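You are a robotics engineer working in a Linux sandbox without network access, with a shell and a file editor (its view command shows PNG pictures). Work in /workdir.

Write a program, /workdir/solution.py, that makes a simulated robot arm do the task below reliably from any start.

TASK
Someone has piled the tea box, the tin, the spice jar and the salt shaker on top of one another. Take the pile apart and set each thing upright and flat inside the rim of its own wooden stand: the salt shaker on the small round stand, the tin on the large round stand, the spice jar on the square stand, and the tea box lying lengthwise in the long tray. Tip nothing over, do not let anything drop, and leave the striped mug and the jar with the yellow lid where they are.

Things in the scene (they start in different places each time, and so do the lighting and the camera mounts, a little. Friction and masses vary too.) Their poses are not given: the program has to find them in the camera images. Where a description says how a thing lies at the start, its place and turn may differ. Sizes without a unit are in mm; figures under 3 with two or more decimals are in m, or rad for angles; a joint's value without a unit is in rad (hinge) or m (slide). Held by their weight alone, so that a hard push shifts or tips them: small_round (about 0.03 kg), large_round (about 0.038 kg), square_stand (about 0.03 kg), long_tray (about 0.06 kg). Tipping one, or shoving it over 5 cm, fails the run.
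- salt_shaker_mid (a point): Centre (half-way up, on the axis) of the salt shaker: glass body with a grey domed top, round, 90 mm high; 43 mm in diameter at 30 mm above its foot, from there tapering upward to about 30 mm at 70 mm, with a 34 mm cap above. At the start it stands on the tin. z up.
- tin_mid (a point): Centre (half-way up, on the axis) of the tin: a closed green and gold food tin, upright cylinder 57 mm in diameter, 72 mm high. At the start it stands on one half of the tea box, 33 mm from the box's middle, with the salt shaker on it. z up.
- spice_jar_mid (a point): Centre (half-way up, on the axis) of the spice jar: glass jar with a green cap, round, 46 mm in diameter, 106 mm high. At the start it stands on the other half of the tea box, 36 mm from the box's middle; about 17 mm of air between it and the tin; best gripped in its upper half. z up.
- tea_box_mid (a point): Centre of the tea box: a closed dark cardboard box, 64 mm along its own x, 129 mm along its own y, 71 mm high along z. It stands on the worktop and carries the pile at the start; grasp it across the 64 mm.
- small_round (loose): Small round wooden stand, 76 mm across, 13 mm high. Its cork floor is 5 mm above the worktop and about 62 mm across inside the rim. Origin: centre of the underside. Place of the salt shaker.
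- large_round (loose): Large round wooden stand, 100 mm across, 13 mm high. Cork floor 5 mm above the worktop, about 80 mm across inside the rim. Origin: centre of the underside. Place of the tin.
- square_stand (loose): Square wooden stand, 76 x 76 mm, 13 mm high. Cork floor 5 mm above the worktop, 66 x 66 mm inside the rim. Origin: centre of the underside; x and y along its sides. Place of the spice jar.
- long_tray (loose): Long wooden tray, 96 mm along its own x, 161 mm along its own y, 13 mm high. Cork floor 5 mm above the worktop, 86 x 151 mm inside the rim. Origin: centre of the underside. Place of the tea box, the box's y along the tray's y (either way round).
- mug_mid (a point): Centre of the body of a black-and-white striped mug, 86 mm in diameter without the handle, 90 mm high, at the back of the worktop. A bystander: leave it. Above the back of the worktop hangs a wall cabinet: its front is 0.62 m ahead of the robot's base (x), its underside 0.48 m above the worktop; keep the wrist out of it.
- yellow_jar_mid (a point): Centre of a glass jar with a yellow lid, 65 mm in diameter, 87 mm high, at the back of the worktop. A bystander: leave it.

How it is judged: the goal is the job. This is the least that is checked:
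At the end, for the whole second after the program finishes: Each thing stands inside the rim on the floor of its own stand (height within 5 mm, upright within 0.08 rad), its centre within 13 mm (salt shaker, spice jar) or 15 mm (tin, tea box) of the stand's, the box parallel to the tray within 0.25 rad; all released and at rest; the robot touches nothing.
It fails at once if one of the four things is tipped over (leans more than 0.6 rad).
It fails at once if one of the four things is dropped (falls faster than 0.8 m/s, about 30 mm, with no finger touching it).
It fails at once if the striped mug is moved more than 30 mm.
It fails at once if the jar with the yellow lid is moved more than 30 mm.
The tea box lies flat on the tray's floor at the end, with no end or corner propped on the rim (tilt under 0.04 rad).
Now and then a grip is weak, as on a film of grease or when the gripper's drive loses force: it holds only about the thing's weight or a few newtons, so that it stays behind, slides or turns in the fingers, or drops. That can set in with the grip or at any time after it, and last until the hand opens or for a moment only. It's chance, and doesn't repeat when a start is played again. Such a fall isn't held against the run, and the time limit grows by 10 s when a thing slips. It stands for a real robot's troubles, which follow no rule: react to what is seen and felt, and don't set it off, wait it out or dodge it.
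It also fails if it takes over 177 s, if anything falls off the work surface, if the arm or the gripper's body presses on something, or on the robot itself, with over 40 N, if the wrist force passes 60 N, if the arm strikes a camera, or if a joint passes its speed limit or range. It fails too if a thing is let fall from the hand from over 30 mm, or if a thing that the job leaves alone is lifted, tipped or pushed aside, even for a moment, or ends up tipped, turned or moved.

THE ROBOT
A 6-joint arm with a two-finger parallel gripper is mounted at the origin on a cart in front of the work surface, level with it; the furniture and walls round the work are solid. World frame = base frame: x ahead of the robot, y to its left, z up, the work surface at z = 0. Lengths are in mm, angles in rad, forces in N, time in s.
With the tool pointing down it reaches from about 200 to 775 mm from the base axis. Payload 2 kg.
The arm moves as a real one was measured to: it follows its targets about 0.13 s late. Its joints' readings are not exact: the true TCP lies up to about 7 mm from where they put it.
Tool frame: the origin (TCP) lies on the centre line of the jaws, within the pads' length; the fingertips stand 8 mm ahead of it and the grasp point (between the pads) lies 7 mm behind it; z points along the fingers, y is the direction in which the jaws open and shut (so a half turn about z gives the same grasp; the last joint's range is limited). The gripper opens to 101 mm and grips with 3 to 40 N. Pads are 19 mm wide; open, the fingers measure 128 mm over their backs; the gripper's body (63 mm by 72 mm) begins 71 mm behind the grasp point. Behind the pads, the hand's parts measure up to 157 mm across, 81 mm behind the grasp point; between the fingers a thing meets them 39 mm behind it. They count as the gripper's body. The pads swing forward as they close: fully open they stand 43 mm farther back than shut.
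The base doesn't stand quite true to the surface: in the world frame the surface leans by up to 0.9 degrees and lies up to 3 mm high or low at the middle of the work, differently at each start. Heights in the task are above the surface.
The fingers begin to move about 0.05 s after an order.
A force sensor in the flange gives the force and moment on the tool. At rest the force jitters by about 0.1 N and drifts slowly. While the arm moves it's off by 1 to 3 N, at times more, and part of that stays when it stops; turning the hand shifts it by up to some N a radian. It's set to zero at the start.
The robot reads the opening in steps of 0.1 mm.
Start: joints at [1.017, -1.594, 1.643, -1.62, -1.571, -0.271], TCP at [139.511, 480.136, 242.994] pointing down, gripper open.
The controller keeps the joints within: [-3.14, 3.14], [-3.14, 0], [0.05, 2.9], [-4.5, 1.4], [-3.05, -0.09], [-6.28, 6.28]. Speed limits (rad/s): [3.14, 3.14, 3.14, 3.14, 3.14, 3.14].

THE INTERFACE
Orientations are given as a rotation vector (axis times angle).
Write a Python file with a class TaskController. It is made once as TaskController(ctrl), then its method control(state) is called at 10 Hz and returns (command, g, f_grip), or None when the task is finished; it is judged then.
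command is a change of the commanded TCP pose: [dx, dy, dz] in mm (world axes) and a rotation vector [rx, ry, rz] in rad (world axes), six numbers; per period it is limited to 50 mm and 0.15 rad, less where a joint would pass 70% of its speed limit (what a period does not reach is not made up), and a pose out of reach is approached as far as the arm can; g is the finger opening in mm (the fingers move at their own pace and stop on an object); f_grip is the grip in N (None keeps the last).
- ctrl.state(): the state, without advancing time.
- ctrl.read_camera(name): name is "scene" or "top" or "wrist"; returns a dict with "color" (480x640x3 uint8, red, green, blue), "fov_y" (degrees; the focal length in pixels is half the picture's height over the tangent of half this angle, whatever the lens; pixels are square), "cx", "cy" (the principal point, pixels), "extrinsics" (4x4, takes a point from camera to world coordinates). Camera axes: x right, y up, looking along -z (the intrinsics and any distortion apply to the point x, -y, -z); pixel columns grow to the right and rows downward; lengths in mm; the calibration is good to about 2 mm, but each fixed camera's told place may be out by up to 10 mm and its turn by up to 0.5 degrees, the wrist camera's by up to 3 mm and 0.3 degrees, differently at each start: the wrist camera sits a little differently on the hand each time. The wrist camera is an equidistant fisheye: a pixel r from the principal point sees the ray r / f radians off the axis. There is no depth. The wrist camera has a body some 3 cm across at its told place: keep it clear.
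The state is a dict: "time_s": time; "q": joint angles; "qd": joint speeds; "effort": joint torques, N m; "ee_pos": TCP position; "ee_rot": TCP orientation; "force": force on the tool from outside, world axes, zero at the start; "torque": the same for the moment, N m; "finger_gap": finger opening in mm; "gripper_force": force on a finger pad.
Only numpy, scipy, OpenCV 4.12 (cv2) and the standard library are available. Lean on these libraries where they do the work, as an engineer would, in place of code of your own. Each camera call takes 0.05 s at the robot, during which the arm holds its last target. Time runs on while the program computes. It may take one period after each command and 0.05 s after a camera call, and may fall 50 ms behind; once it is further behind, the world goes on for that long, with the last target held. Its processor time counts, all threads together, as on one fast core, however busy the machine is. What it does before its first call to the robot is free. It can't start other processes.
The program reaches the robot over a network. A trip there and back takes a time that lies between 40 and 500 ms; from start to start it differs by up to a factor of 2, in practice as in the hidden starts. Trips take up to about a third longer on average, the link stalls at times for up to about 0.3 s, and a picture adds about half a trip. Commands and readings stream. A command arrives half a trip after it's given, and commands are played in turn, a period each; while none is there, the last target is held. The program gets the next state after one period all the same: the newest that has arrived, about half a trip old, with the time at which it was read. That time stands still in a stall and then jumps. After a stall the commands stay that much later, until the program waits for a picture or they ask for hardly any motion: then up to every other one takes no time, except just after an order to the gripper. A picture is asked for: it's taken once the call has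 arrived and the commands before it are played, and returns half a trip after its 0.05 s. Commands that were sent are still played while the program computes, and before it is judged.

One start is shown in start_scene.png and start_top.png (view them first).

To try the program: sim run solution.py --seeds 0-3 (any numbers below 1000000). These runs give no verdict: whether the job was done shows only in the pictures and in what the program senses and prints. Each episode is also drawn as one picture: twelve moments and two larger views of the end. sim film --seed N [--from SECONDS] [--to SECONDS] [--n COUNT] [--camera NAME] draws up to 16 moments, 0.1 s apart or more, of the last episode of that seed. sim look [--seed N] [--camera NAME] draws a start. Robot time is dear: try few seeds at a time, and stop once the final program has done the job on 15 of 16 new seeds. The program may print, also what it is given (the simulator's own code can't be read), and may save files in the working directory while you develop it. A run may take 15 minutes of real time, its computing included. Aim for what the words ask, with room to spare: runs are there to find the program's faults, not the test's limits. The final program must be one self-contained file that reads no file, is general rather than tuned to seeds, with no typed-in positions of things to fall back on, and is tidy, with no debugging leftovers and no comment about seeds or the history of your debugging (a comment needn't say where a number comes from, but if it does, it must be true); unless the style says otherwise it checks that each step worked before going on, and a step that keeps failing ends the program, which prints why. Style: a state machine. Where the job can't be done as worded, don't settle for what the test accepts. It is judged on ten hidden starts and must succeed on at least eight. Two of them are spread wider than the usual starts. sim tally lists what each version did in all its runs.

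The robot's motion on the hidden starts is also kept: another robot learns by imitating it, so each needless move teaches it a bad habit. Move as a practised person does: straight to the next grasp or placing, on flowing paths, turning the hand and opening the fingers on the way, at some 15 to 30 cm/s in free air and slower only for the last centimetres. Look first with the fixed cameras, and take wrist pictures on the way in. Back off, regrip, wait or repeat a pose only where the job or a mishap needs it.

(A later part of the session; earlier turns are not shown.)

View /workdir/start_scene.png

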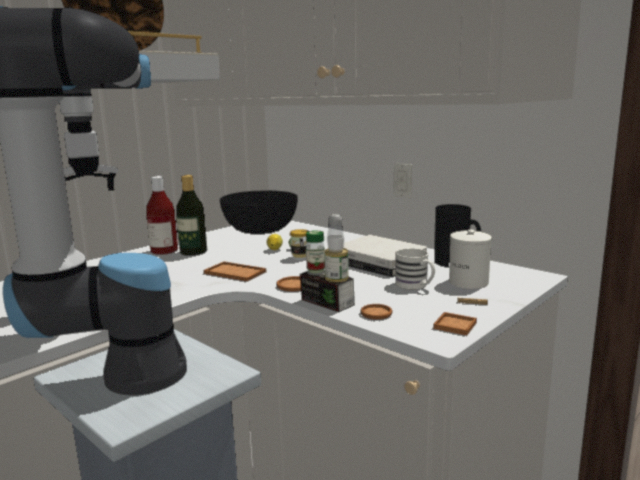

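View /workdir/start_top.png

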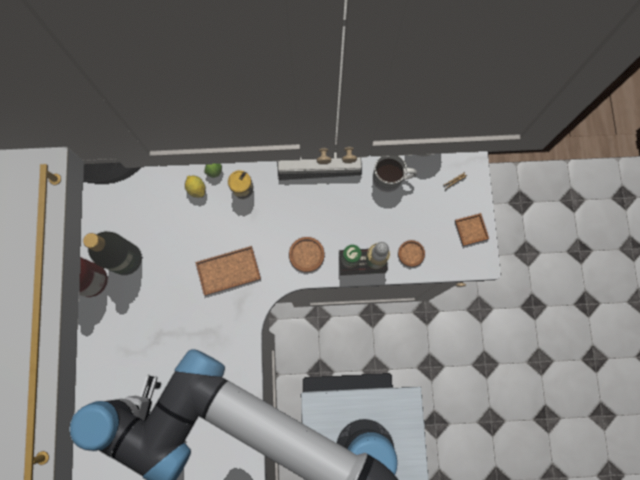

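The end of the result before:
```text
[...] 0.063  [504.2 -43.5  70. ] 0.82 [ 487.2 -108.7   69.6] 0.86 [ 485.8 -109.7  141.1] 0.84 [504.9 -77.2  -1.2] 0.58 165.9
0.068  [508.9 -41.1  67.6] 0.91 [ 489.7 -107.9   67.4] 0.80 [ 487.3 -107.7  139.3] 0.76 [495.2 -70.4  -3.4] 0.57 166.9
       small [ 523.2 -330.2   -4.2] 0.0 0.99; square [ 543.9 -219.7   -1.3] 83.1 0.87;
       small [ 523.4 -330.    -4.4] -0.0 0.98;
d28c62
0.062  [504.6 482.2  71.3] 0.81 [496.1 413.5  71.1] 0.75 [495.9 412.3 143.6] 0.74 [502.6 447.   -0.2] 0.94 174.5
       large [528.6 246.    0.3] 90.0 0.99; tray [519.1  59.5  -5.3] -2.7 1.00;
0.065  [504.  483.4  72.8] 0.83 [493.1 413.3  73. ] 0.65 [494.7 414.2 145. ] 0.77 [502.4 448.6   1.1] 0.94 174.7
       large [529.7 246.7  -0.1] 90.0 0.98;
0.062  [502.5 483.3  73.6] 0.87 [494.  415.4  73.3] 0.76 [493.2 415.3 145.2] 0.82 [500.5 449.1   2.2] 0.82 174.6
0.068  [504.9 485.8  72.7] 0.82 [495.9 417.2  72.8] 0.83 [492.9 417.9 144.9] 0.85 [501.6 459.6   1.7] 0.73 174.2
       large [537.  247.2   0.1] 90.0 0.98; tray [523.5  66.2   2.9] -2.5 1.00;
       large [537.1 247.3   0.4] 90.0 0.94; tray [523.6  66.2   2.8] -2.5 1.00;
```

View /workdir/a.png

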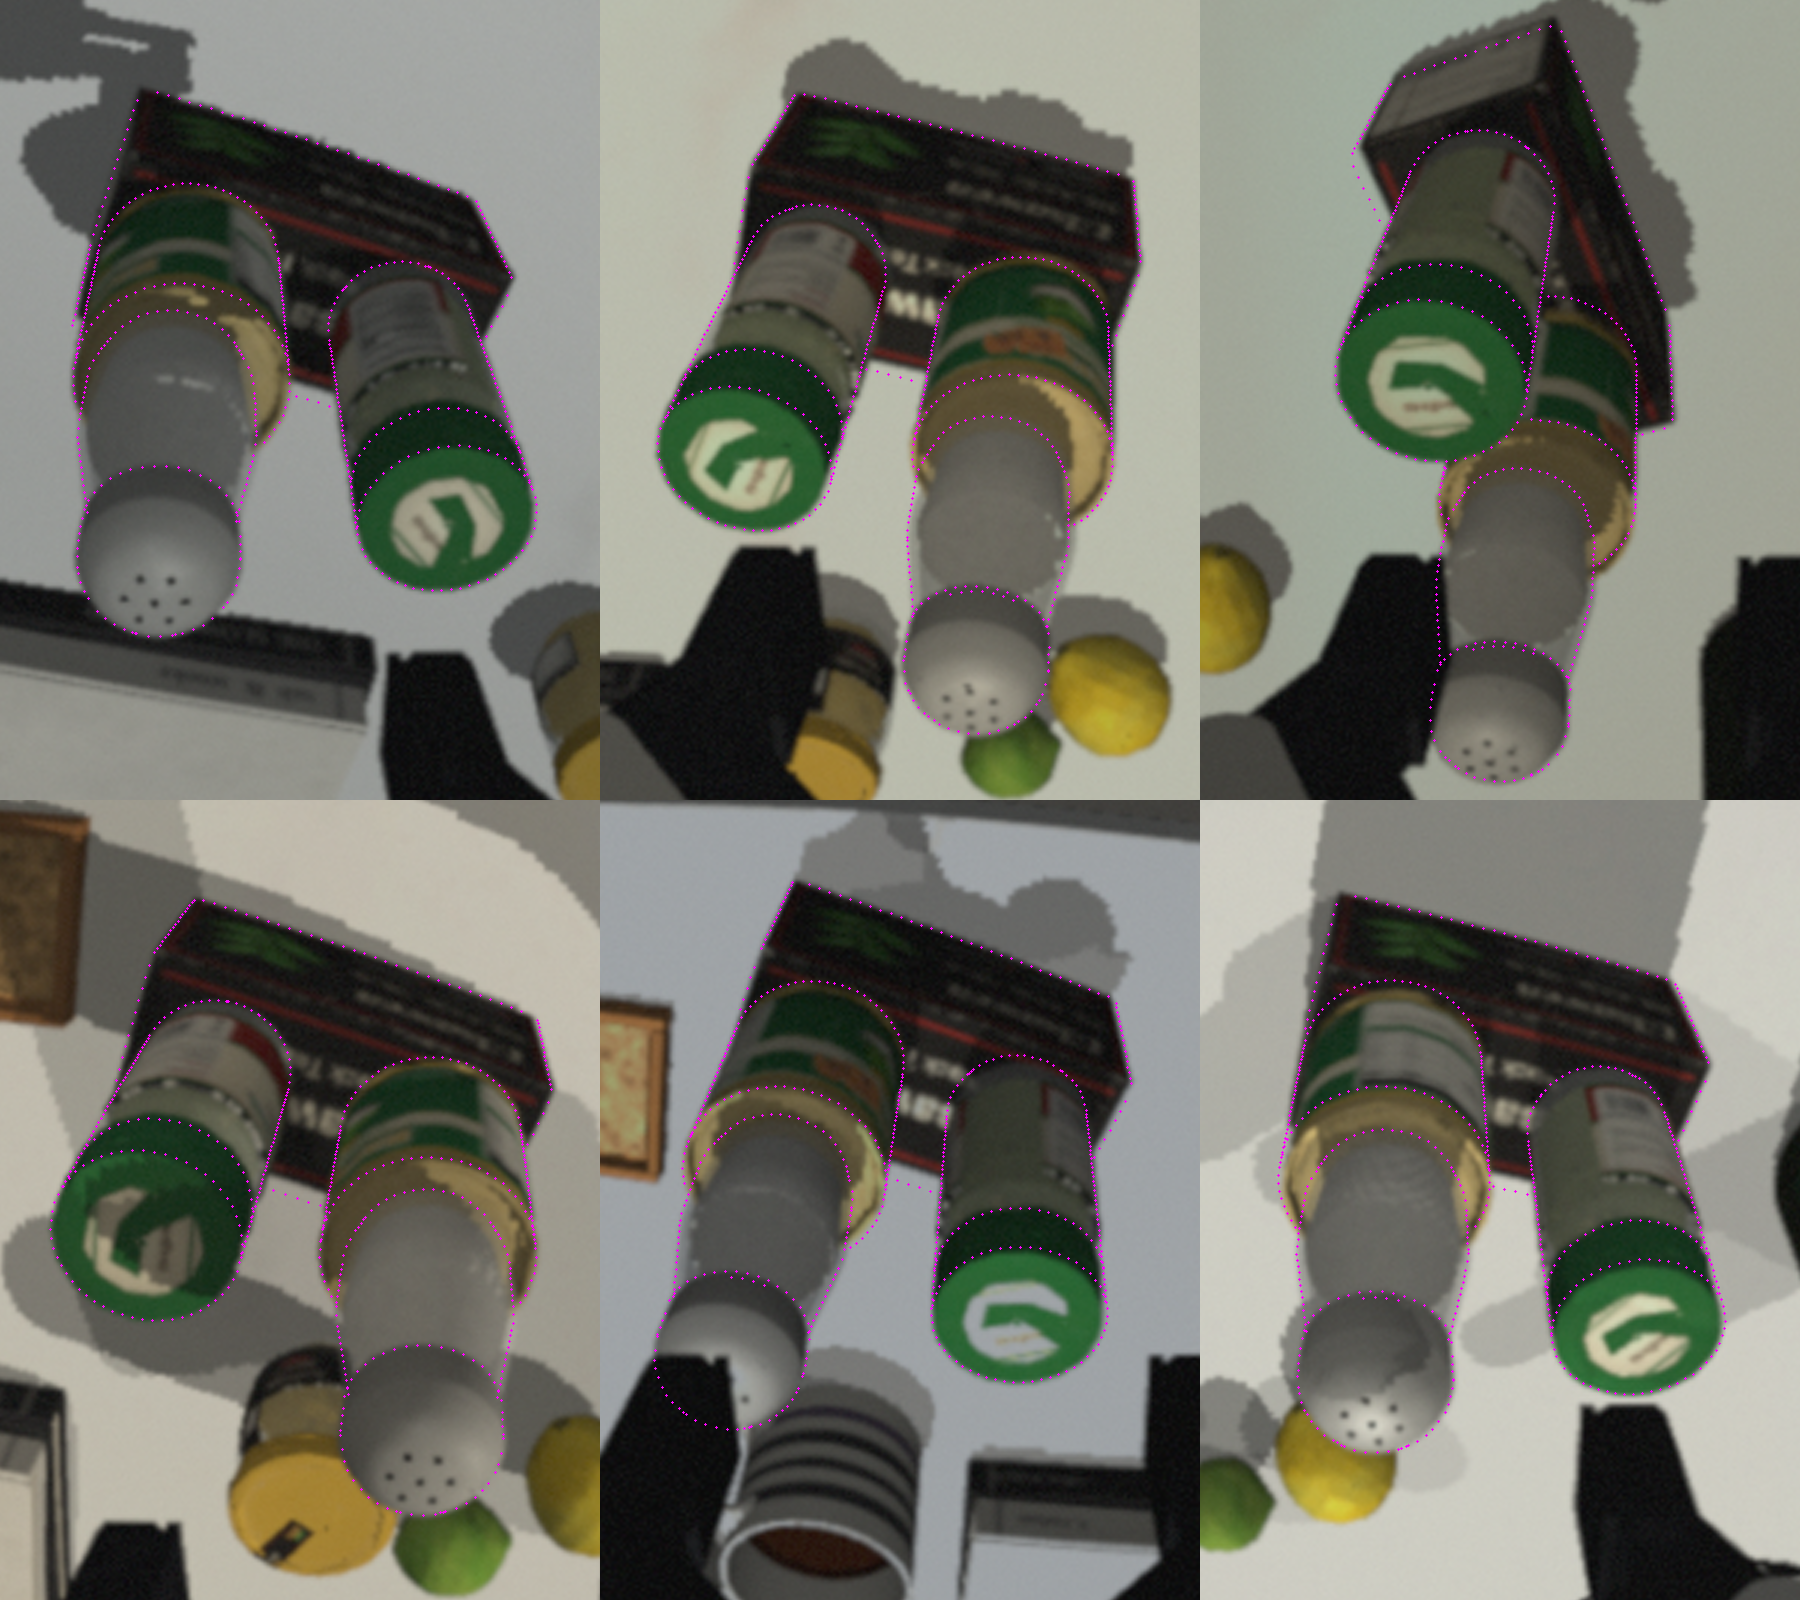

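```bash
cd /workdir; cat > src/b_survey.py <<'E'


# ---------------------------------------------------------------- the overview from the top camera

WORK_AREA = (200, 780, -520, 660)  # x from, x to, y from, y to: the worktop within reach


def plan_view(picture, height, step):
    """The qualities of the picture on a level grid over the work area, and that grid."""
    x, y = np.meshgrid(np.arange(*WORK_AREA[:2], step), np.arange(*WORK_AREA[2:], step))
    grid = np.stack([x, y, np.full(x.shape, height)], -1)
    return picture.sample(picture.project(grid)), grid


def find_stands(picture):
    """The four stands, told apart by size and shape among the patches of the colour of cork."""
    step, wanted = 2.5, {"small round stand": (76, 76, 0.8), "large round stand": (100, 100, 0.8),
                         "square stand": (76, 76, 1.0), "long tray": (161, 96, 1.0)}
    rgb, grid = plan_view(picture, 8.0, step)
    rgb = cv2.GaussianBlur(rgb, (3, 3), 0)
    warmth, _, brightness = qualities(rgb)
    redness = (rgb[..., 0] - rgb[..., 1]) / np.maximum(rgb[..., 0] - rgb[..., 2], 0.01)
    mask = ((warmth > 0.075) & (redness > 0.15) & (brightness > 0.12)).astype(np.uint8)
    mask = cv2.morphologyEx(cv2.morphologyEx(mask, cv2.MORPH_CLOSE, np.ones((3, 3))), cv2.MORPH_OPEN, np.ones((5, 5)))
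    places, looks = [], []
    for contour in cv2.findContours(mask, cv2.RETR_EXTERNAL, cv2.CHAIN_APPROX_NONE)[0]:
        area = cv2.contourArea(contour) * step ** 2
        if area > 1800:
            centre, sides, angle = cv2.minAreaRect(contour)
            inside = cv2.drawContours(np.zeros_like(mask), [contour], 0, 1, -1) > 0
            places.append((np.r_[grid[0, 0, :2] + np.array(centre) * step, 0],
                           turned(np.radians(angle + 90 * (sides[0] > sides[1])))))
            looks.append([max(sides) * step, min(sides) * step, area / np.prod(sides) / step ** 2,
                          redness[inside].mean(), np.log(brightness[inside].mean())])
    if len(looks) < len(wanted):
        return None
    looks = np.array(looks)
    cork = looks[np.argmin(np.abs(looks[:, :2] - wanted["long tray"][:2]).sum(1)), 3:]
    misfit = np.array([(np.abs(looks - np.r_[size, cork]) / (10, 10, 0.1, 0.1, 0.4)).sum(1)
                       for size in wanted.values()])
    rows, columns = linear_sum_assignment(misfit)
    if misfit[rows, columns].max() > 7:
        return None
    return {name: Body(SHAPES[name], *places[column]) for name, column in zip(wanted, columns)}


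def find_pile(picture):
    """The four piled things: the ring of the green cap, then the direction of tin and box from it."""
    box_top = SHAPES["tea box"].height
    rgb, grid = plan_view(picture, box_top + SHAPES["spice jar"].height, 2.0)
    radius = 2 * np.hypot(*np.mgrid[-17:18, -17:18])
    ring, outside, inside = (radius > 16) & (radius < 23), (radius > 27) & (radius < 34), radius < 13
    kernel = ring / ring.sum() - outside / outside.sum() - 0.5 * inside / inside.sum()
    _, score, _, (column, row) = cv2.minMaxLoc(cv2.filter2D(np.clip(qualities(rgb)[1], 0, 0.1), -1, kernel))
    if score < 0.03:
        return None
    jar = grid[row, column] * (1, 1, 0)

    angles = np.radians(np.arange(0, 360, 3))
    along, across = heading(angles)[:, None], heading(angles + np.pi / 2)[:, None]

    def probe(a, b, height):
        return qualities(picture.sample(picture.project(jar + along * a[:, None] + across * b[:, None] + height * UP)))

    circle = 25 * heading(np.linspace(0, 2 * np.pi, 24, endpoint=False))
    gold = np.clip(10 * probe(69 + circle[:, 0], circle[:, 1], box_top + SHAPES["tin"].height)[0], 0, 1)
    dark = np.clip(2 - 2.5 * probe(np.tile(np.linspace(-22, 94, 12), 2), np.repeat([-27, 27], 12), box_top)[2], 0, 1)
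    angle = angles[np.argmax(gold.mean(1) + dark.mean(1))]
    tin = jar + 69 * heading(angle) + box_top * UP
    return {"salt shaker": Body(SHAPES["salt shaker"], tin + SHAPES["tin"].height * UP),
            "spice jar": Body(SHAPES["spice jar"], jar + box_top * UP),
            "tin": Body(SHAPES["tin"], tin),
            "tea box": Body(SHAPES["tea box"], jar + 36 * heading(angle), turned(angle - np.pi / 2))}
E
cat > src/c_motion.py <<'E'


# ---------------------------------------------------------------- the hand and the room round it
#
# A hand pose is (x, y, z, yaw, lean x, lean y). Yaw is the side on which the wrist camera hangs;
# the lean is a level vector towards the side to which the wrist leans, as long as the angle.

PAD_LENGTH = 30.0
LINK_LENGTH, LINK_SHUT = 55.0, 0.058  # a finger link that swings 43 mm back over the full opening

# Furniture that overhangs the work, as (axis, where it begins on that axis, height of its underside):
# the wall cabinet, the knobs of its doors, and the shelf on the left wall.
OVERHANGS = ((0, 620.0, 480.0), (0, 590.0, 540.0), (1, 522.0, 565.0))
WRIST_MARGIN = 14.0


def orientation(poses):
    """Rotation matrices of hand poses."""
    lean = Rotation.from_rotvec(np.stack([-poses[..., 5], poses[..., 4], np.zeros_like(poses[..., 4])], -1))
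    return (lean * Rotation.from_rotvec(poses[..., 3:4] * UP)).as_matrix() * (1, -1, -1)


def pose_of(position, matrix, near_yaw):
    """The hand pose of a TCP position and rotation matrix, with its yaw near near_yaw."""
    back = -matrix[:, 2]
    lean = back[:2] / np.sinc(np.arccos(np.clip(back[2], -1, 1)) / np.pi)
    side = orientation(np.r_[position, 0, lean]).T @ matrix[:, 0]
    return np.r_[position, near_yaw + wrap(np.arctan2(-side[1], side[0]) - near_yaw), lean]


def fingertip(gap):
    """How far the fingertips stand ahead of the TCP at an opening."""
    swing = np.arcsin(np.sin(LINK_SHUT) + gap / 2 / LINK_LENGTH)
    return 8.0 - LINK_LENGTH * (np.cos(LINK_SHUT) - np.cos(swing))


def hand_balls(gap):
    """Fingers, gripper body, camera and wrist as rows of centre (tool frame) and radius."""
    tip, jaw = fingertip(gap), gap / 2
    finger = [(x, jaw + 7, tip - z, 7) for x in (-3, 3) for z in (6, 15, 24)]
    finger += [(0, jaw + 11, tip - 34, 11), (0, jaw + 14, tip - 50, 15), (0, jaw / 2 + 18, tip / 2 - 70, 17)]
    body = [(x, y, -94, 17) for x in (-15, 15) for y in (-20, 0, 20)] + [(0, 0, z, 42) for z in range(-125, -351, -45)]
    return np.array(finger + [(x, -y, z, r) for x, y, z, r in finger] + body + [(100, 8, -166, 22)], float)


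class Hand:
    """The hand at one or more poses."""

    def __init__(self, poses, gap):
        balls = hand_balls(gap)
        self.centres = poses[..., None, :3] + balls[:, :3] @ np.swapaxes(orientation(poses), -1, -2)
        self.radii = balls[:, 3]

    def clearance(self, bodies):
        """Least distance from the bodies, for each pose."""
        gaps = [(body.distance(self.centres) - self.radii).min(-1) for body in bodies]
        return np.min(gaps + [np.full(self.centres.shape[:-2], np.inf)], axis=0)

    def intrusion(self):
        """How far the wrist must draw back along x and along y to keep its margin from the furniture."""
        depth = np.zeros(self.centres.shape[:-2] + (2,))
        reach = self.radii + WRIST_MARGIN
        for axis, front, underside in OVERHANGS:
            below = np.maximum(underside - self.centres[..., 2], 0)
            over = self.centres[..., axis] + np.sqrt(np.maximum(reach ** 2 - below ** 2, 0)) - front
            depth[..., axis] = np.maximum(depth[..., axis], np.where(below < reach, over, 0).max(-1))
        return depth

    def hides(self, points, eye):
        sight, centres = points - eye, self.centres[:-1] - eye
        length = np.linalg.norm(sight, axis=1, keepdims=True)
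        along = np.clip(sight / length @ centres.T, 0, length)
        miss = (centres ** 2).sum(1) - 2 * along * (sight / length @ centres.T) + along ** 2
        return (miss < (self.radii[:-1] + 1) ** 2).any(1)


def pads(pose, gap):
    """The two finger pads as bodies."""
    shape, rot = Block((19, 12, PAD_LENGTH), DARK), orientation(pose)
    return [Body(shape, pose[:3] + rot @ (0, side * (gap / 2 + 6), fingertip(gap) - PAD_LENGTH), rot)
            for side in (-1, 1)]


def in_hand(body, pose):
    """The body in the tool frame of a hand pose."""
    rot = orientation(pose)
    return Body(body.shape, (body.pos - pose[:3]) @ rot, rot.T @ body.rot)


def in_world(held, pose):
    rot = orientation(pose)
    return Body(held.shape, pose[:3] + rot @ held.pos, rot @ held.rot)


def raised(pose, height):
    return pose + np.r_[height * UP, 0, 0, 0]


# ---------------------------------------------------------------- paths

PERIOD = 0.1
CRUISE, TURN_RATE, ACCELERATION = 290.0, 1.35, 750.0
POSE_SCALE = np.r_[1, 1, 1, np.full(3, CRUISE / TURN_RATE)]


def arch(start, end, rise, drop, height, rigid):
    """A flowing path: straight up by rise, over at the given TCP height, straight down by drop.

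    The hand turns on the way; if rigid, its lean turns with it, so that a held thing stays upright."""
    a, b = start[:3], end[:3]
    top_a, top_b = max(height, a[2] + rise), max(height, b[2] + drop)
    across = (b - a) * (1, 1, 0)
    bend = across * min(0.3, 60 / (np.linalg.norm(across) + 1e-9))
    corners = [a, a + 0.6 * rise * UP, a + (rise + 0.35 * (top_a - a[2] - rise)) * UP, np.r_[a[:2], top_a] + bend,
               np.r_[b[:2], top_b] - bend, b + (drop + 0.35 * (top_b - b[2] - drop)) * UP, b + 0.6 * drop * UP, b]
    knots = np.r_[0, 0, 0, np.linspace(0, 1, len(corners) - 2), 1, 1, 1]
    points = BSpline(knots, np.array(corners), 3)(np.linspace(0, 1, 160))
    travelled = np.r_[0, np.cumsum(np.linalg.norm(np.diff(points, axis=0), axis=1))]
    span = max(travelled[-1] - 0.6 * (rise + drop), 1e-6)
    share = np.clip((travelled - 0.6 * rise) / span, 0, 1)
    share = ((share + smoothstep(share)) / 2)[:, None]
    yaw = start[3] + share * (end[3] - start[3])
    spin = np.exp(1j * yaw * rigid)
    lean = spin * ((1 - share) * complex(*start[4:]) / spin[0] + share * complex(*end[4:]) / spin[-1])
    return np.c_[points, yaw, lean.real, lean.imag]


def drawn_back(path, gap):
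    """The path bowed away from the furniture wherever the wrist would come too near it."""
    travelled = np.r_[0, np.cumsum(np.linalg.norm(np.diff(path * POSE_SCALE, axis=0), axis=1))]
    need = Hand(path, gap).intrusion()
    spread = np.exp(-((travelled[:, None] - travelled) / 70) ** 2)
    bow = (spread[..., None] * need).max(1)
    free = smoothstep(travelled / 40) * smoothstep((travelled[-1] - travelled) / 40)
    return path - np.c_[bow * free[:, None], np.zeros((len(path), 4))]


def timed(path, start_speed, end_speed, limit):
    """The poses, one for each period, that run along the path as briskly as limit (mm/s at each point) allows."""
    steps = np.diff(path * POSE_SCALE, axis=0)
    lengths = np.maximum(np.linalg.norm(steps, axis=1), 1e-6)
    turning = np.linalg.norm(np.diff(steps / lengths[:, None], axis=0), axis=1) / (lengths[1:] + lengths[:-1]) * 2
    speed = np.minimum(limit, np.sqrt(1.5 * ACCELERATION / np.r_[1e-9, turning + 1e-9, 1e-9]))
    speed[0], speed[-1] = min(speed[0], start_speed), min(speed[-1], end_speed)
    travelled = np.r_[0, np.cumsum(lengths)]
    speed = np.sqrt((speed ** 2 + 2 * ACCELERATION * np.abs(travelled[:, None] - travelled)).min(1))
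    times = np.r_[0, np.cumsum(2 * lengths / (speed[1:] + speed[:-1] + 1e-9))]
    ticks = np.linspace(0, times[-1], max(int(np.ceil(times[-1] / PERIOD - 0.2)), 1) + 1)[1:]
    return np.stack([np.interp(ticks, times, column) for column in path.T], -1)


def easing(path, end, slowest):
    """A speed limit that falls to slowest over the last centimetres to (or first from) a pose."""
    return np.minimum(CRUISE, slowest + 5.0 * np.linalg.norm(path[:, :3] - end[:3], axis=1))
E
cat > src/d_task.py <<'E'


# ---------------------------------------------------------------- the job

@dataclass(frozen=True)
class Job:
    thing: str
    stand: str
    width: float  # between the pads
    depth: float  # of the fingertips below the top of the thing
    play: float  # between thing and rim


JOBS = (Job("salt shaker", "small round stand", 35.5, 36.0, 9.5),
        Job("spice jar", "square stand", 46.0, 40.0, 10.0),
        Job("tin", "large round stand", 57.0, 40.0, 11.5),
        Job("tea box", "long tray", 64.0, 40.0, 11.0))

STAND_FLOOR = 5.0
SPARE_OPENING = 22.0
GRIP = 20.0
CLEARANCE = 18.0
CARRY_HEIGHT = 105.0  # of a carried thing's foot: above the mug and the jar with the yellow lid
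LOOK_SPEED = 110.0

# The camera hangs on the robot's side or the right side of the hand, away from the tall bottles.
YAWS = np.radians(np.arange(170, 291, 10))
TILTS = np.radians([0, 5, 10, 15, 20])


class State(Enum):
    SURVEY = auto()
    APPROACH = auto()
    GRASP = auto()
    CARRY = auto()
    SET_DOWN = auto()
    RELEASE = auto()
    WITHDRAW = auto()
    DONE = auto()


class Stop(Exception):
    """The job cannot go on."""


class TaskController:
    def __init__(self, ctrl):
        self.ctrl = ctrl
        self.steps = self.run()
        self.state = None
        self.pose = None
        self.opening = 100.0
        self.todo = list(JOBS)
        self.world = {}
        self.held = None
        self.eye_error = np.zeros(3)
        self.fine = False
        self.rise = 0.0

    def control(self, state):
        self.state = state
        target = next(self.steps, None)
        if target is None:
            return None
        turn = Rotation.from_matrix(orientation(target) @ orientation(self.pose).T).as_rotvec()
        command = np.r_[target[:3] - self.pose[:3], turn]
        self.pose = target
        return command, self.opening, GRIP

    def run(self):
        handlers = {State.SURVEY: self.survey, State.APPROACH: self.approach, State.GRASP: self.grasp,
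                    State.CARRY: self.carry, State.SET_DOWN: self.set_down, State.RELEASE: self.release,
                    State.WITHDRAW: self.withdraw}
        self.phase = State.SURVEY
        try:
            while self.phase is not State.DONE:
                self.phase = yield from handlers[self.phase]()
            print("Done: all four things stand in their places.")
        except Stop as reason:
            print(f"Stopped in {self.phase.name}: {reason}.")

    def note(self, *a):
        pass

    @property
    def job(self):
        return self.todo[0]

    def others(self, *names):
        return [body for name, body in self.world.items() if name not in names]

    def measured(self):
        return pose_of(self.state["ee_pos"], Rotation.from_rotvec(self.state["ee_rot"]).as_matrix(), self.pose[3])

    def look(self):
        """A wrist picture and the hand's pose at that moment."""
        picture = Picture(self.ctrl.read_camera("wrist"), fisheye=True)
        rot = picture.axes @ self.mount.T
        pose = pose_of(picture.eye - rot @ self.mount_place, rot, self.pose[3])
        picture.eye = picture.eye + rot @ self.eye_error
        return picture, pose

    def locate(self, picture, name, blockers, reach, rise):
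        others = self.others(name, self.job.thing if self.held else None) + blockers
        body = search(picture, self.world[name], others, level_shifts(reach))
        turn = 0.1 * isinstance(body.shape, Block)
        (body,), agreement = refine(picture, [body], others, standing(3, rise, turn))
        self.note('locate', name, body.pos, 'moved', body.pos - self.world[name].pos, np.degrees(body.yaw), agreement)
        self.world[name] = body
        return agreement

    # ------------------------------------------------------------ planning

    def grasp_pose(self, yaw, tilt):
        body = self.world[self.job.thing]
        pose = np.r_[0, 0, 0, yaw, tilt * heading(yaw)[:2]]
        between_pads = body.pos + (body.shape.height - self.job.depth + PAD_LENGTH / 2) * UP
        pose[:3] = between_pads - orientation(pose)[:, 2] * (fingertip(self.job.width) - PAD_LENGTH / 2)
        return pose

    def place_pose(self, held, yaw):
        """The hand pose, turned to about yaw, that stands the held thing upright in the middle of its stand."""
        stand = self.world[self.job.stand]
        if isinstance(held.shape, Block):
            rot = stand.rot @ held.rot.T
            if rot[:, 0] @ heading(yaw) < 0:
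                rot = turned(np.pi) @ rot
        else:
            rot = Rotation.align_vectors(UP, held.rot[:, 2] * (1, -1, -1))[0].as_matrix() * (1, -1, -1)
            rot = turned(yaw) @ rot
        return pose_of(stand.pos + STAND_FLOOR * UP - rot @ held.pos, rot, yaw)

    def awkwardness(self, poses, *ignored):
        """A cost for each of the poses: how near neighbours and furniture come there and just above."""
        opening = self.job.width + SPARE_OPENING
        near = Hand(poses, opening).clearance(self.others(*ignored))
        intrusion = Hand(raised(poses, 60), opening).intrusion().sum(-1)
        return 0.15 * np.maximum(CLEARANCE - near, 0) + 0.08 * intrusion

    def choose_grasp(self):
        body = self.world[self.job.thing]
        if isinstance(body.shape, Block):
            return 1.5 * np.pi + wrap(body.yaw - np.pi, np.pi), 0.0
        options = [(yaw, tilt) for yaw in YAWS for tilt in TILTS]
        poses = np.array([self.grasp_pose(*option) for option in options])
        yaws, tilts = np.array(options).T
        cost = self.awkwardness(poses, self.job.thing) + 0.4 * np.abs(yaws - self.pose[3]) + 2 * tilts
        moved = poses.copy()
        moved[:, :3] += self.world[self.job.stand].pos + STAND_FLOOR * UP - body.pos
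        cost += 0.5 * self.awkwardness(moved, self.job.thing)
        return options[np.argmin(cost)]

    def choose_place(self):
        if isinstance(self.held.shape, Block):
            return self.pose[3]
        poses = np.array([self.place_pose(self.held, yaw) for yaw in YAWS])
        return YAWS[np.argmin(self.awkwardness(poses, self.job.thing) + 0.4 * np.abs(YAWS - self.pose[3]))]

    def route(self, goal, rise, drop, height):
        """The lowest arch to goal on which the hand and what it holds pass clear of everything."""
        others = self.others(self.job.thing) if self.held else self.others()
        tall = [body for body in others if body.shape.height > 20]
        opening = self.job.width + SPARE_OPENING
        best = None
        for extra in range(0, 121, 15):
            path = drawn_back(arch(self.pose, goal, rise + 0.6 * extra * 0, drop, height + extra, bool(self.held)), opening)
            some = path[::3]
            room = Hand(some, opening).clearance(tall)
            if self.held:
                rim = self.held.shape.outline(np.array([0, 0, -1e4]))[::3, :3] @ self.held.rot.T + self.held.pos
                points = some[:, None, :3] + rim @ np.swapaxes(orientation(some), 1, 2)
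                room = np.min([room] + [body.distance(points).min(1) for body in tall], axis=0)
            from_start, to_goal = (np.linalg.norm(some[:, :2] - end[:2], axis=1) for end in (self.pose, goal))
            want = np.minimum(CLEARANCE, np.minimum(np.minimum(room[0], 5) + 0.3 * from_start, np.minimum(room[-1], 5) + 0.3 * to_goal) - 3)
            lack = (want - room).max()
            if best is None or lack < best[0]:
                best = lack, path, extra
            if lack <= 0:
                break
        self.note('route', best[0], best[2], best[1][:, 2].max(), Hand(best[1], opening).intrusion().max(0))
        return best[1]

    # ------------------------------------------------------------ states

    def survey(self):
        self.pose = np.zeros(6)
        self.pose = self.measured()
        picture = Picture(self.ctrl.read_camera("top"))
        stands, pile = find_stands(picture), find_pile(picture)
        if not (stands and pile):
            raise Stop("the top camera does not show the pile and all four stands")
        self.world = stands | pile
        picture = Picture(self.ctrl.read_camera("wrist"), fisheye=True)
        rot = orientation(self.pose)
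        self.mount, self.mount_place = rot.T @ picture.axes, (picture.eye - self.pose[:3]) @ rot
        nominal = pads(self.pose, self.state["finger_gap"])
        found, agreement = refine(picture, nominal, [], np.c_[3 * rot.T, np.zeros((3, 3))] * [[1], [1], [0.5]], (14, 10, 6, 3))
        self.eye_error = (nominal[0].pos - found[0].pos) @ rot
        self.note('eye', self.eye_error, agreement)
        return State.APPROACH
        yield

    def approach(self):
        job = self.job
        yaw, tilt = self.choose_grasp()
        self.note('grasp', job.thing, np.degrees([yaw, tilt]))
        goal = self.grasp_pose(yaw, tilt)
        entry = job.depth + 4
        look_height = entry + (30 if self.fine else 50)
        path = self.route(goal, self.rise, entry + 8, max(goal[2] + look_height + 10, self.pose[2] + self.rise))
        remaining = np.linalg.norm(path[:, :3] - goal[:3], axis=1)
        view = np.flatnonzero(remaining > look_height)[-1]
        start = self.pose
        for pose in timed(path[:view + 1], 0, LOOK_SPEED, easing(path[:view + 1], start, 90)):
            if pose[2] > start[2] + self.rise - 5 or np.linalg.norm(pose[:2] - start[:2]) > 30:
                self.opening = job.width + SPARE_OPENING
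            yield pose
        picture, pose = self.look()
        blockers = [Hand(pose, self.opening)]
        yield path[view + 1]
        if not self.fine:
            for name, reach, rise, followers in (("spice jar", 32, 8, list(self.world)),
                                                 ("tin", 14, 1.5, ["salt shaker"]), ("salt shaker", 8, 1.5, [])):
                before = self.world[name].pos
                self.locate(picture, name, blockers, reach, rise)
                for other in followers:
                    if other != name:
                        self.world[other] = self.world[other].shifted(self.world[name].pos - before)
            self.locate(picture, "tea box", blockers, 10, 1.5)
            self.fine = True
        else:
            self.locate(picture, job.thing, blockers, 12, 2)
        body = self.world[job.thing]
        if isinstance(body.shape, Block):
            yaw += wrap(body.yaw - np.pi / 2 - yaw, np.pi)
        better = self.grasp_pose(yaw, tilt)
        path = path[view + 1:]
        remaining = remaining[view + 1:]
        path = path + smoothstep((remaining[0] - remaining) / (remaining[0] - entry + 10))[:, None] * (better - goal)
        yield from timed(path, LOOK_SPEED, 0, easing(path, better, 45))
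        return State.GRASP

    def grasp(self):
        self.opening = 0.0
        for _ in range(20):
            yield self.pose
            if self.state["gripper_force"] > 0.5 * GRIP:
                break
        self.note('gap', self.state["finger_gap"], self.state["gripper_force"], self.state["force"])
        self.held = in_hand(self.world[self.job.thing], self.pose)
        return State.CARRY

    def carry(self):
        job = self.job
        yaw = self.choose_place()
        goal = raised(self.place_pose(self.held, yaw), 4)
        start = self.pose
        path = self.route(goal, 20, 40, goal[2] + CARRY_HEIGHT)
        remaining = np.linalg.norm(path[:, :3] - goal[:3], axis=1)
        view = np.flatnonzero(remaining > 95)[-1]
        yield from timed(path[:view + 1], 0, LOOK_SPEED, easing(path[:view + 1], start, 60))
        picture, pose = self.look()
        yield path[view + 1]
        hand = Hand(pose, self.state["finger_gap"])
        rot = orientation(pose)
        freedom = np.array([np.r_[2 * rot[:, 0], 0, 0, 0], np.r_[rot[:, 1], 0, 0, 0], np.r_[2 * UP, 0, 0, 0],
                            np.r_[0, 0, 0, 0.03 * rot[:, 1]]])
        (body,), agreement = refine(picture, [in_world(self.held, pose)], [hand], freedom)
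        seen = in_hand(body, pose)
        self.note('held', seen.middle - self.held.middle, np.degrees(body.lean), agreement)
        self.locate(picture, job.stand, [hand, body], 30, 8)
        better = raised(self.place_pose(self.held, yaw), 4)
        path, remaining = path[view + 1:], remaining[view + 1:]
        path = path + smoothstep((remaining[0] - remaining) / (remaining[0] - 15))[:, None] * (better - goal)
        yield from timed(path, LOOK_SPEED, 12, easing(path, better, 25))
        return State.SET_DOWN

    def set_down(self):
        forces = []
        floor = self.pose[2] - 4
        for _ in range(25):
            yield raised(self.pose, -1.2)
            forces.append(self.state["force"][2])
            if len(forces) > 2 and forces[-1] > np.median(forces[:-1]) + 3:
                break
        self.note('touch', self.state["ee_pos"][2] - floor, self.pose[2] - floor, np.array(forces))
        self.pose_touch = self.state["ee_pos"][2]
        return State.RELEASE

    def release(self):
        job = self.job
        self.opening = job.width + SPARE_OPENING
        yield raised(self.pose, self.pose_touch - self.pose[2])
        self.world[job.thing], self.held = in_world(self.held, self.pose), None
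        yield self.pose
        yield self.pose
        picture, pose = self.look()
        self.locate(picture, job.thing, [Hand(pose, self.opening)], 6, 1)
        self.note('placed off', self.world[job.thing].pos - self.world[job.stand].pos)
        self.rise = job.depth + 4
        self.todo.pop(0)
        return State.APPROACH if self.todo else State.WITHDRAW

    def withdraw(self):
        goal = raised(self.pose, 70)
        path = drawn_back(np.linspace(self.pose, goal, 40), self.opening)
        yield from timed(path, 0, 0, easing(path, self.pose, 90))
        return State.DONE
E
cat > src/z_dev.py <<'E'


import pickle, hashlib, time as _time
_Base = TaskController
class _Spy:
    def __init__(s, c, o): s.c = c; s.o = o
    def state(s): return s.c.state()
    def read_camera(s, n):
        r = s.c.read_camera(n); s.o.pics.append((n, s.o.phase.name, r, len(s.o.log)))
        return r
class TaskController(_Base):
    def __init__(s, c):
        s.log = []; s.pics = []; s.cpu = []
        super().__init__(_Spy(c, s))
        np.set_printoptions(precision=1, suppress=True, linewidth=200)
    def note(s, *a):
        print(f"{s.state['time_s']:.1f}", *[round(float(x), 2) if isinstance(x, (float, np.floating)) else x for x in a])
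    def control(s, st):
        t = _time.process_time()
        r = super().control(st)
        s.cpu.append(_time.process_time() - t)
        s.log.append((st, s.pose.copy(), s.opening, s.phase.name))
        if r is None:
            h = hashlib.md5(s.pics[0][2]['extrinsics'].tobytes()).hexdigest()[:6]
            pickle.dump(dict(log=s.log, pics=s.pics), open(f'/workdir/data/r_{h}.pkl', 'wb'))
            print('saved', h, 'cpu', np.sort(s.cpu)[-6:] * 1000)
        return r
E
cat > build.sh <<'E'
(cat src/0_head.py src/a_vision.py src/b_survey.py src/c_motion.py src/d_task.py) > solution.py
cat solution.py src/z_dev.py > dev.py
E
printf 'from dataclasses import dataclass\nfrom enum import Enum, auto\n\n' > src/0_head.py
sh build.sh; sim run dev.py --seeds 0
```

```text
seed 0: stopped at 7.76 s: the force at the wrist passed 60 N (7.76 s)
  peaks (forces smoothed over 0.04 s; joint_speed as a share of its limit): {'wrist_N': 60.34, 'joint_speed': 0.4}
  printed:
    0.0 eye [-0.  -1.1  1.8] 0.6
    0.0 grasp salt shaker [170.   5.]
    0.0 route -9.63 0 299.51 [ 0.  14.1]
    3.4 locate spice jar [546.8 141.2  72.4] moved [-1.2 -0.8  1.4] 0.0 0.85
    3.4 locate tin [539.3  72.7  72.1] moved [-0.3  0.2 -0.3] 0.0 0.82
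    3.4 locate salt shaker [537.5  67.9 144.2] moved [-1.8 -4.8  0.1] 0.0 0.84
    3.4 locate tea box [548.3 105.2   1.1] moved [ 5.3 -0.2 -0.3] 171.43 0.9
    4.5 gap 35.11 17.14 [-7.5 -3.8  7.8]
    4.5 route -8.06 0 221.25 [0. 0.]
    6.5 held [ 0.5 -0.4  1.1] 4.0 0.77
    6.5 locate small round stand [ 536.8 -308.9   -0.6] moved [-1.9 -0.6 -2. ] 90.0 0.99
    7.6 touch 7.88 0.4 [-2.2 38.3 47.7]
seed 0 drawn, picture: /workdir/pics/film_41_0.png
1 run
```

```bash
cd /workdir; sim film --seed 0 --from 3.9 --to 7.7 --n 12 --camera wrist
```

View /workdir/pics/film_41_0.png

```text
picture: /workdir/pics/part_0_0.png
```

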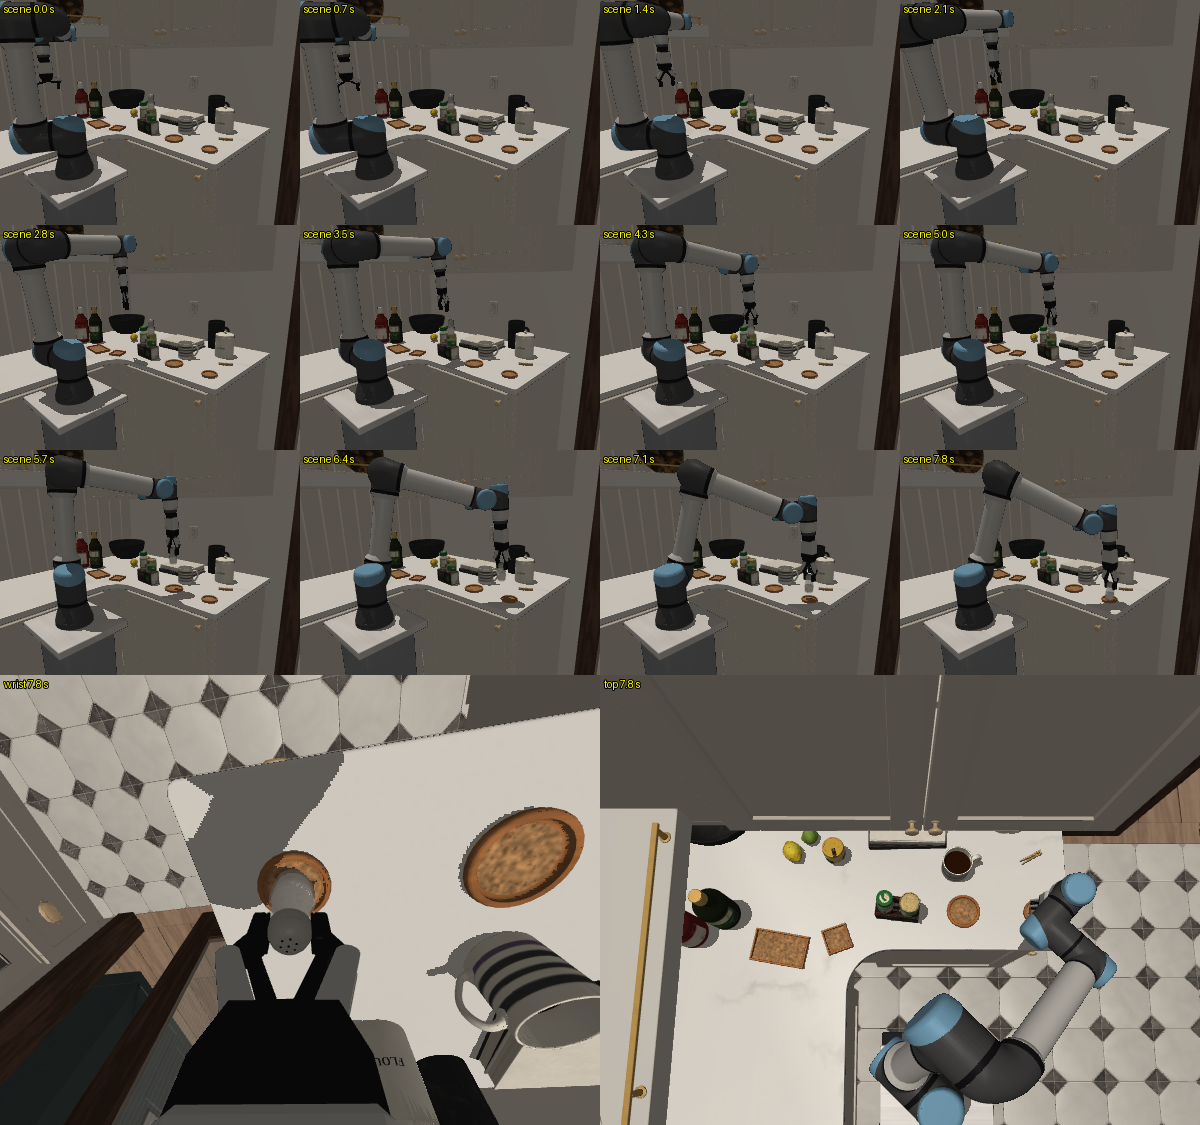

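View /workdir/pics/part_0_0.png

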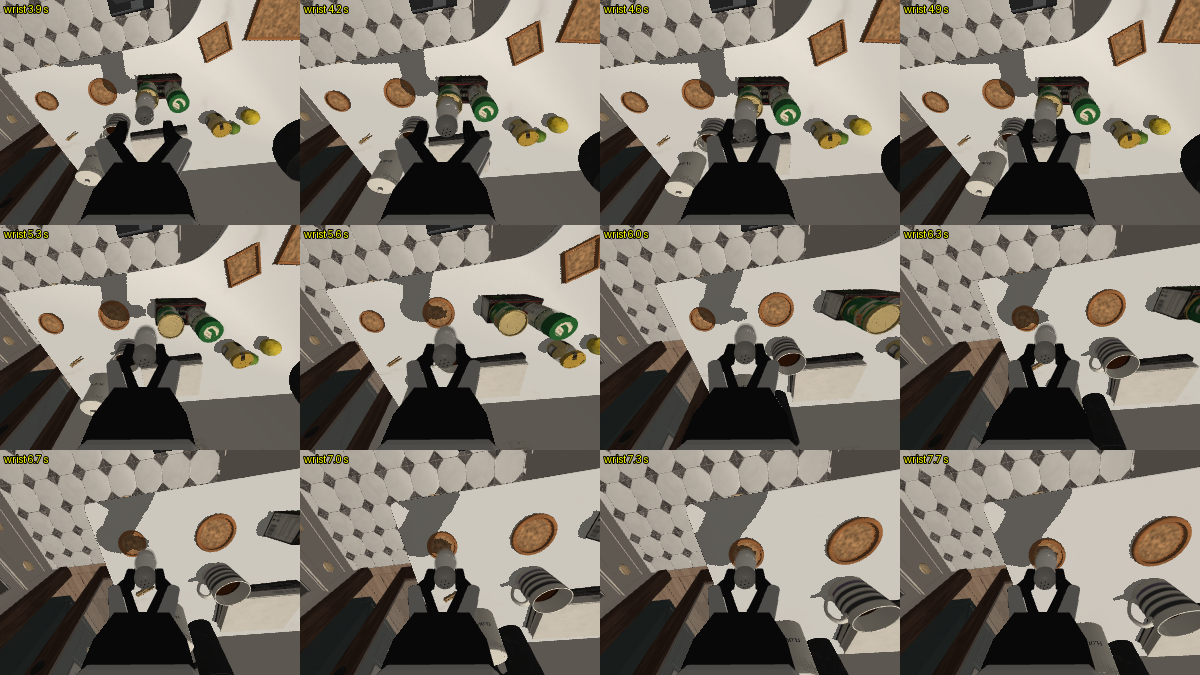

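```bash
cd /workdir; cat > src/z_dev.py <<'E'


import pickle, hashlib, time as _time
_Base = TaskController
class _Spy:
    def __init__(s, c, o): s.c = c; s.o = o
    def state(s): return s.c.state()
    def read_camera(s, n):
        r = s.c.read_camera(n); o = s.o
        if o.f is None:
            h = hashlib.md5(r['extrinsics'].tobytes()).hexdigest()[:6]; print('log', h)
            o.f = open(f'/workdir/data/r_{h}.pkl', 'wb')
        w = lambda b: b and (b.pos, b.rot)
        pickle.dump(('pic', n, o.phase.name, r, {k: w(b) for k, b in o.world.items()}, w(o.held), o.todo and o.job.thing, o.state, o.eye_error), o.f); o.f.flush()
        return r
class TaskController(_Base):
    def __init__(s, c):
        s.f = None; s.cpu = []
        super().__init__(_Spy(c, s))
        np.set_printoptions(precision=1, suppress=True, linewidth=200)
    def note(s, *a):
        print(f"{s.state['time_s']:.1f}", *[round(float(x), 2) if isinstance(x, (float, np.floating)) else x for x in a])
    def control(s, st):
        t = _time.process_time()
        r = super().control(st)
        s.cpu.append(_time.process_time() - t)
        pickle.dump(('tick', st, s.pose.copy(), s.opening, s.phase.name, r and r[2]), s.f); s.f.flush()
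        if r is None: print('cpu', np.sort(s.cpu)[-6:] * 1000)
        return r
E
cat > lg.py <<'E'
import pickle,numpy as np,sys
def load(h):
    f=open(f'/workdir/data/r_{h}.pkl','rb');R=[]
    while True:
        try:R.append(pickle.load(f))
        except Exception:break
    return [r for r in R if r[0]=='tick'],[r for r in R if r[0]=='pic']
if __name__=='__main__':
    np.set_printoptions(precision=1,suppress=True,linewidth=200,floatmode='fixed')
    T,P=load(sys.argv[1])
    for _,st,p,g,ph,f in T:
        if float(sys.argv[2])<=st['time_s']<=float(sys.argv[3]):print(f"{st['time_s']:.2f}",ph[:6],p[:3],st['ee_pos'],'F',st['force'],'M',(st['torque']*10),'g',g,round(st['finger_gap'],1),f,round(st['gripper_force'],1))
E
python3 - <<'E'
s=open('/workdir/src/d_task.py').read()
s=s.replace("yaw), 4)","yaw), 13)").replace("floor = self.pose[2] - 4","floor = self.pose[2] - 13").replace("range(25)","range(40)").replace("-1.2)","-0.7)").replace("GRIP = 20.0","GRIP = 12.0").replace("LOOK_SPEED, 12,","LOOK_SPEED, 7,")
s=s.replace("        self.held = in_hand(self.world[self.job.thing], self.pose)\n","        self.held = in_hand(self.world[self.job.thing], self.pose)\n        self.look()\n")
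open('/workdir/src/d_task.py','w').write(s)
E
sh build.sh; sim run dev.py --seeds 0,20
```

```text
seed 0: ran (38.66 s)
  peaks (forces smoothed over 0.04 s; joint_speed as a share of its limit): {'wrist_N': 28.52, 'joint_speed': 0.4}
  printed:
    log 756bac
    0.0 eye [-0.  -1.1  1.8] 0.6
    0.0 grasp salt shaker [170.   5.]
    0.0 route -9.63 0 299.51 [ 0.  14.1]
    3.4 locate spice jar [546.8 141.2  72.4] moved [-1.2 -0.8  1.4] 0.0 0.85
    3.4 locate tin [539.2  72.8  72.1] moved [-0.3  0.2 -0.3] 0.0 0.82
    3.4 locate salt shaker [537.5  67.9 144.2] moved [-1.7 -4.9  0.1] 0.0 0.83
    3.4 locate tea box [548.3 105.2   1.1] moved [ 5.3 -0.2 -0.3] 171.43 0.9
    4.5 gap 35.57 10.16 [-8.  -3.8  5.6]
    4.5 route -8.09 0 221.32 [0. 0.]
    6.8 held [-0.8 -0.6 -0.8] 0.08 0.92
    6.8 locate small round stand [ 536.9 -309.1   -1.1] moved [-1.8 -0.8 -2.5] 90.0 0.99
    9.7 touch 0.43 -1.7 [-1.9 -2.1 -0.9 -1.4 -1.4 -1.1 -1.2 -1.2 -0.8 -1.4 -1.4 -1.4 -1.6 -0.9 -1.1 -1.1 -0.6 -1.  -1.2 -1.3  6.8]
    10.0 locate salt shaker [ 538.5 -310.3    4.7] moved [ 1.5 -1.2  0.3] -0.0 0.81
    10.0 placed off [ 1.5 -1.2  5.8]
    10.0 grasp spice jar [230.   5.]
    10.0 route -8.89 0 222.41 [0. 0.]
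    12.9 locate spice jar [547.6 145.4  72.9] moved [0.8 4.2 0.4] 0.0 0.71
    14.0 gap 46.06 12.01 [-5.1 -9.3  2.8]
    14.0 route -3.0 0 190.74 [0. 0.]
    15.5 held [ 2.2 -0.6 -0.1] 1.55 0.81
    15.5 locate square stand [460.3 292.8   2.1] moved [-1.4  3.1  0.7] 107.63 0.77
    18.3 touch 1.07 -1.0 [-1.9 -1.8 -2.1 -2.  -2.1 -1.9 -1.7 -1.  -1.9 -2.  -2.1 -2.3 -2.6 -2.4 -2.1 -2.3 -1.6 -1.3 -2.1  6.6]
    18.6 locate spice jar [459.4 289.9   8.1] moved [-0.9 -2.9 -0. ] -0.0 0.74
    18.6 placed off [-0.9 -2.9  6. ]
    18.6 grasp tin [230.   0.]
    18.6 route -8.83 0 184.91 [0. 0.]
    20.5 locate tin [540.5  74.4  73.5] moved [1.3 1.6 1.4] 0.0 0.78
    21.5 gap 56.89 12.56 [-4.  -9.7  2.4]
    21.5 route -3.0 0 153.29 [0. 0.]
    23.2 held [-0.6 -0.3  0.2] 2.64 0.92
    23.2 locate large round stand [541.4 -88.9  -0.2] moved [-2.4 -0.6 -1.6] 90.0 0.99
    26.1 touch 1.64 -1.7 [-3.2 -3.2 -1.9 -1.4 -1.5 -1.3 -1.3 -1.3 -1.6 -1.6 -1.8 -1.6 -1.5 -1.7 -1.6 -1.6 -1.2 -0.9 -0.9 -0.8  7.2]
    26.4 locate tin [541.2 -90.2   6. ] moved [-0.2 -1.2 -0.5] -0.0 0.66
    26.4 placed off [-0.2 -1.2  6.2]
    26.4 grasp tea box [261.4   0. ]
    26.4 route -8.97 0 110.63 [0. 0.]
    28.4 locate tea box [545.4 111.4  -2.1] moved [-3.   6.2 -3.2] 171.14 0.56
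    31.2 gap 69.31 0.0 [ -7.1 -10.1  17.5]
    31.2 route -9.81 30 177.72 [0. 0.]
    33.9 held [-0.1 -0.3  1.2] 1.28 0.35
    33.9 locate long tray [431.2 461.7   1. ] moved [-3.7  1.5 -0.5] 168.25 0.7
    36.0 touch 6.32 3.9 [-1.2 -2.4 -3.3 -3.  -3.  -2.5 -2.3 -2.5 -2.3 -2.7 -2.6 -2.4  0.6]
    36.3 locate tea box [430.4 467.   12.9] moved [-0.8  5.3  0.6] 168.24 0.7
    36.3 placed off [-0.8  5.3 11.9]
    Done: all four things stand in their places.
    cpu [ 34.9  38.6  42.3  44.4  82.8 130.4]
seed 20: ran (44.19 s)
  peaks (forces smoothed over 0.04 s; joint_speed as a share of its limit): {'wrist_N': 16.59, 'joint_speed': 0.39}
  printed:
    log 5e02f9
    0.0 eye [-1.8 -0.2  1.9] 0.6
    0.0 grasp salt shaker [170.   0.]
    0.0 route -9.67 0 299.47 [ 0.  14.1]
    2.7 locate spice jar [503.7 393.9  69.9] moved [ 7.7  7.9 -1.1] 0.0 0.81
    2.7 locate tin [532.8 456.5  69.9] moved [ 4.4 -1.8 -0. ] 0.0 0.94
    2.7 locate salt shaker [534.2 456.5 141.4] moved [ 1.4 -0.  -0.4] 0.0 0.7
    2.7 locate tea box [522.5 422.1  -1.4] moved [ 5.9 -5.4 -0.4] -20.42 0.9
    4.0 gap 35.23 10.78 [-4.4 -5.8  3.5]
    4.0 route -2.94 75 253.17 [0.2 0. ]
    7.6 held [ 0.2 -0.4  0.4] 0.61 0.8
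    7.6 locate small round stand [ 477.3 -233.3    1.5] moved [-4.1  3.8  2.6] 180.0 0.96
    10.2 touch 1.92 0.4 [-1.6 -0.8 -0.9 -0.4 -0.4 -0.4 -0.9 -0.8 -0.1  0.2 -0.1 -0.3 -0.3 -0.1 -0.2 -0.3 -0.6  4.2]
    10.5 locate salt shaker [ 476.6 -233.1    8.1] moved [-0.7  0.2 -0.3] -0.0 0.78
    10.5 placed off [-0.7  0.2  6.7]
    10.5 grasp spice jar [210.   0.]
    10.5 route -8.77 0 219.89 [0. 0.]
    13.8 locate spice jar [507.4 395.2  69.4] moved [ 3.7  1.3 -0.5] 0.0 0.67
    15.0 gap 46.06 12.63 [-1.6 -7.   3.7]
    15.0 route -3.0 0 188.17 [0. 0.]
    16.2 held [ 0.9 -0.5  0.6] 1.28 0.73
    16.2 locate square stand [507.  275.3  -0.3] moved [-1.9  1.8  0.8] 158.18 1.0
    19.2 touch -0.55 -2.4 [-1.1 -1.3 -0.7 -1.1 -1.  -1.1 -0.9 -1.2 -1.1 -1.3 -1.  -0.9 -1.3 -0.9 -0.7 -1.  -0.6 -0.5 -1.4 -0.9 -0.9  7.2]
    19.5 locate spice jar [505.7 274.1   4.2] moved [-1.3 -1.1  0. ] -0.0 0.65
    19.5 placed off [-1.3 -1.1  4.5]
    19.5 grasp tin [210.   0.]
    19.5 route -8.86 0 182.7 [0. 0.]
    21.1 locate tin [534.  460.7  69.9] moved [1.2 4.2 0. ] 0.0 0.92
    22.1 gap 56.89 13.16 [-1.8 -7.3  3.6]
    22.1 route -3.0 15 165.33 [0. 0.]
    25.9 held [-0.2  0.3 -0.3] 0.73 0.71
    25.9 locate large round stand [ 565.4 -326.7    5.8] moved [-7.3  5.3  6.9] 90.0 0.94
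    28.6 touch 0.82 -1.0 [-1.8 -1.4 -1.  -1.4 -1.3 -1.3 -1.1 -0.9 -1.3 -1.3 -1.6 -1.5 -1.4 -1.  -0.7 -1.  -1.2 -0.7 -0.8  3.9]
    28.9 locate tin [ 561.3 -328.6   11.8] moved [-4.1 -1.9  0.2] -0.0 0.69
    28.9 placed off [-4.1 -1.9  6. ]
    28.9 grasp tea box [249.6   0. ]
    28.9 route -6.86 15 122.77 [0. 0.]
    32.7 locate tea box [521.4 431.2  -2.1] moved [-1.1  9.1 -0.7] -20.4 0.56
    33.7 gap 64.18 6.55 [-0.9 -8.9  9.9]
    33.7 route -6.18 45 189.84 [0. 0.]
    36.8 held [-0.5 -0.  -0.1] 0.14 0.07
    36.8 locate long tray [537.8 -78.    3.2] moved [-6.4  2.6  4.3] 177.29 0.79
    41.6 touch -13.08 -15.0 [-0.7  0.8  0.2  0.7  0.3  0.3  0.8  0.7  0.2  0.4  0.2  0.5  0.4  0.2 -0.2  0.8  0.6  0.   0.1  0.1  0.4  0.7  0.3  0.6  0.5  0.5  0.4  0.5  0.9  0.4  0.3  0.8  0.8  0.8  1.2  0.8  0.8  0.4  0.5
      0.3]
    41.9 locate tea box [534.1 -82.1  -4.2] moved [-3.7 -4.1  0.6] -2.97 0.52
    41.9 placed off [-3.7 -4.1 -7.5]
    Done: all four things stand in their places.
    cpu [ 37.4  46.1  47.6  57.1 105.3 141.4]
seed 0 drawn, picture: /workdir/pics/film_43_0.png
seed 20 drawn, picture: /workdir/pics/film_43_20.png
2 run
```

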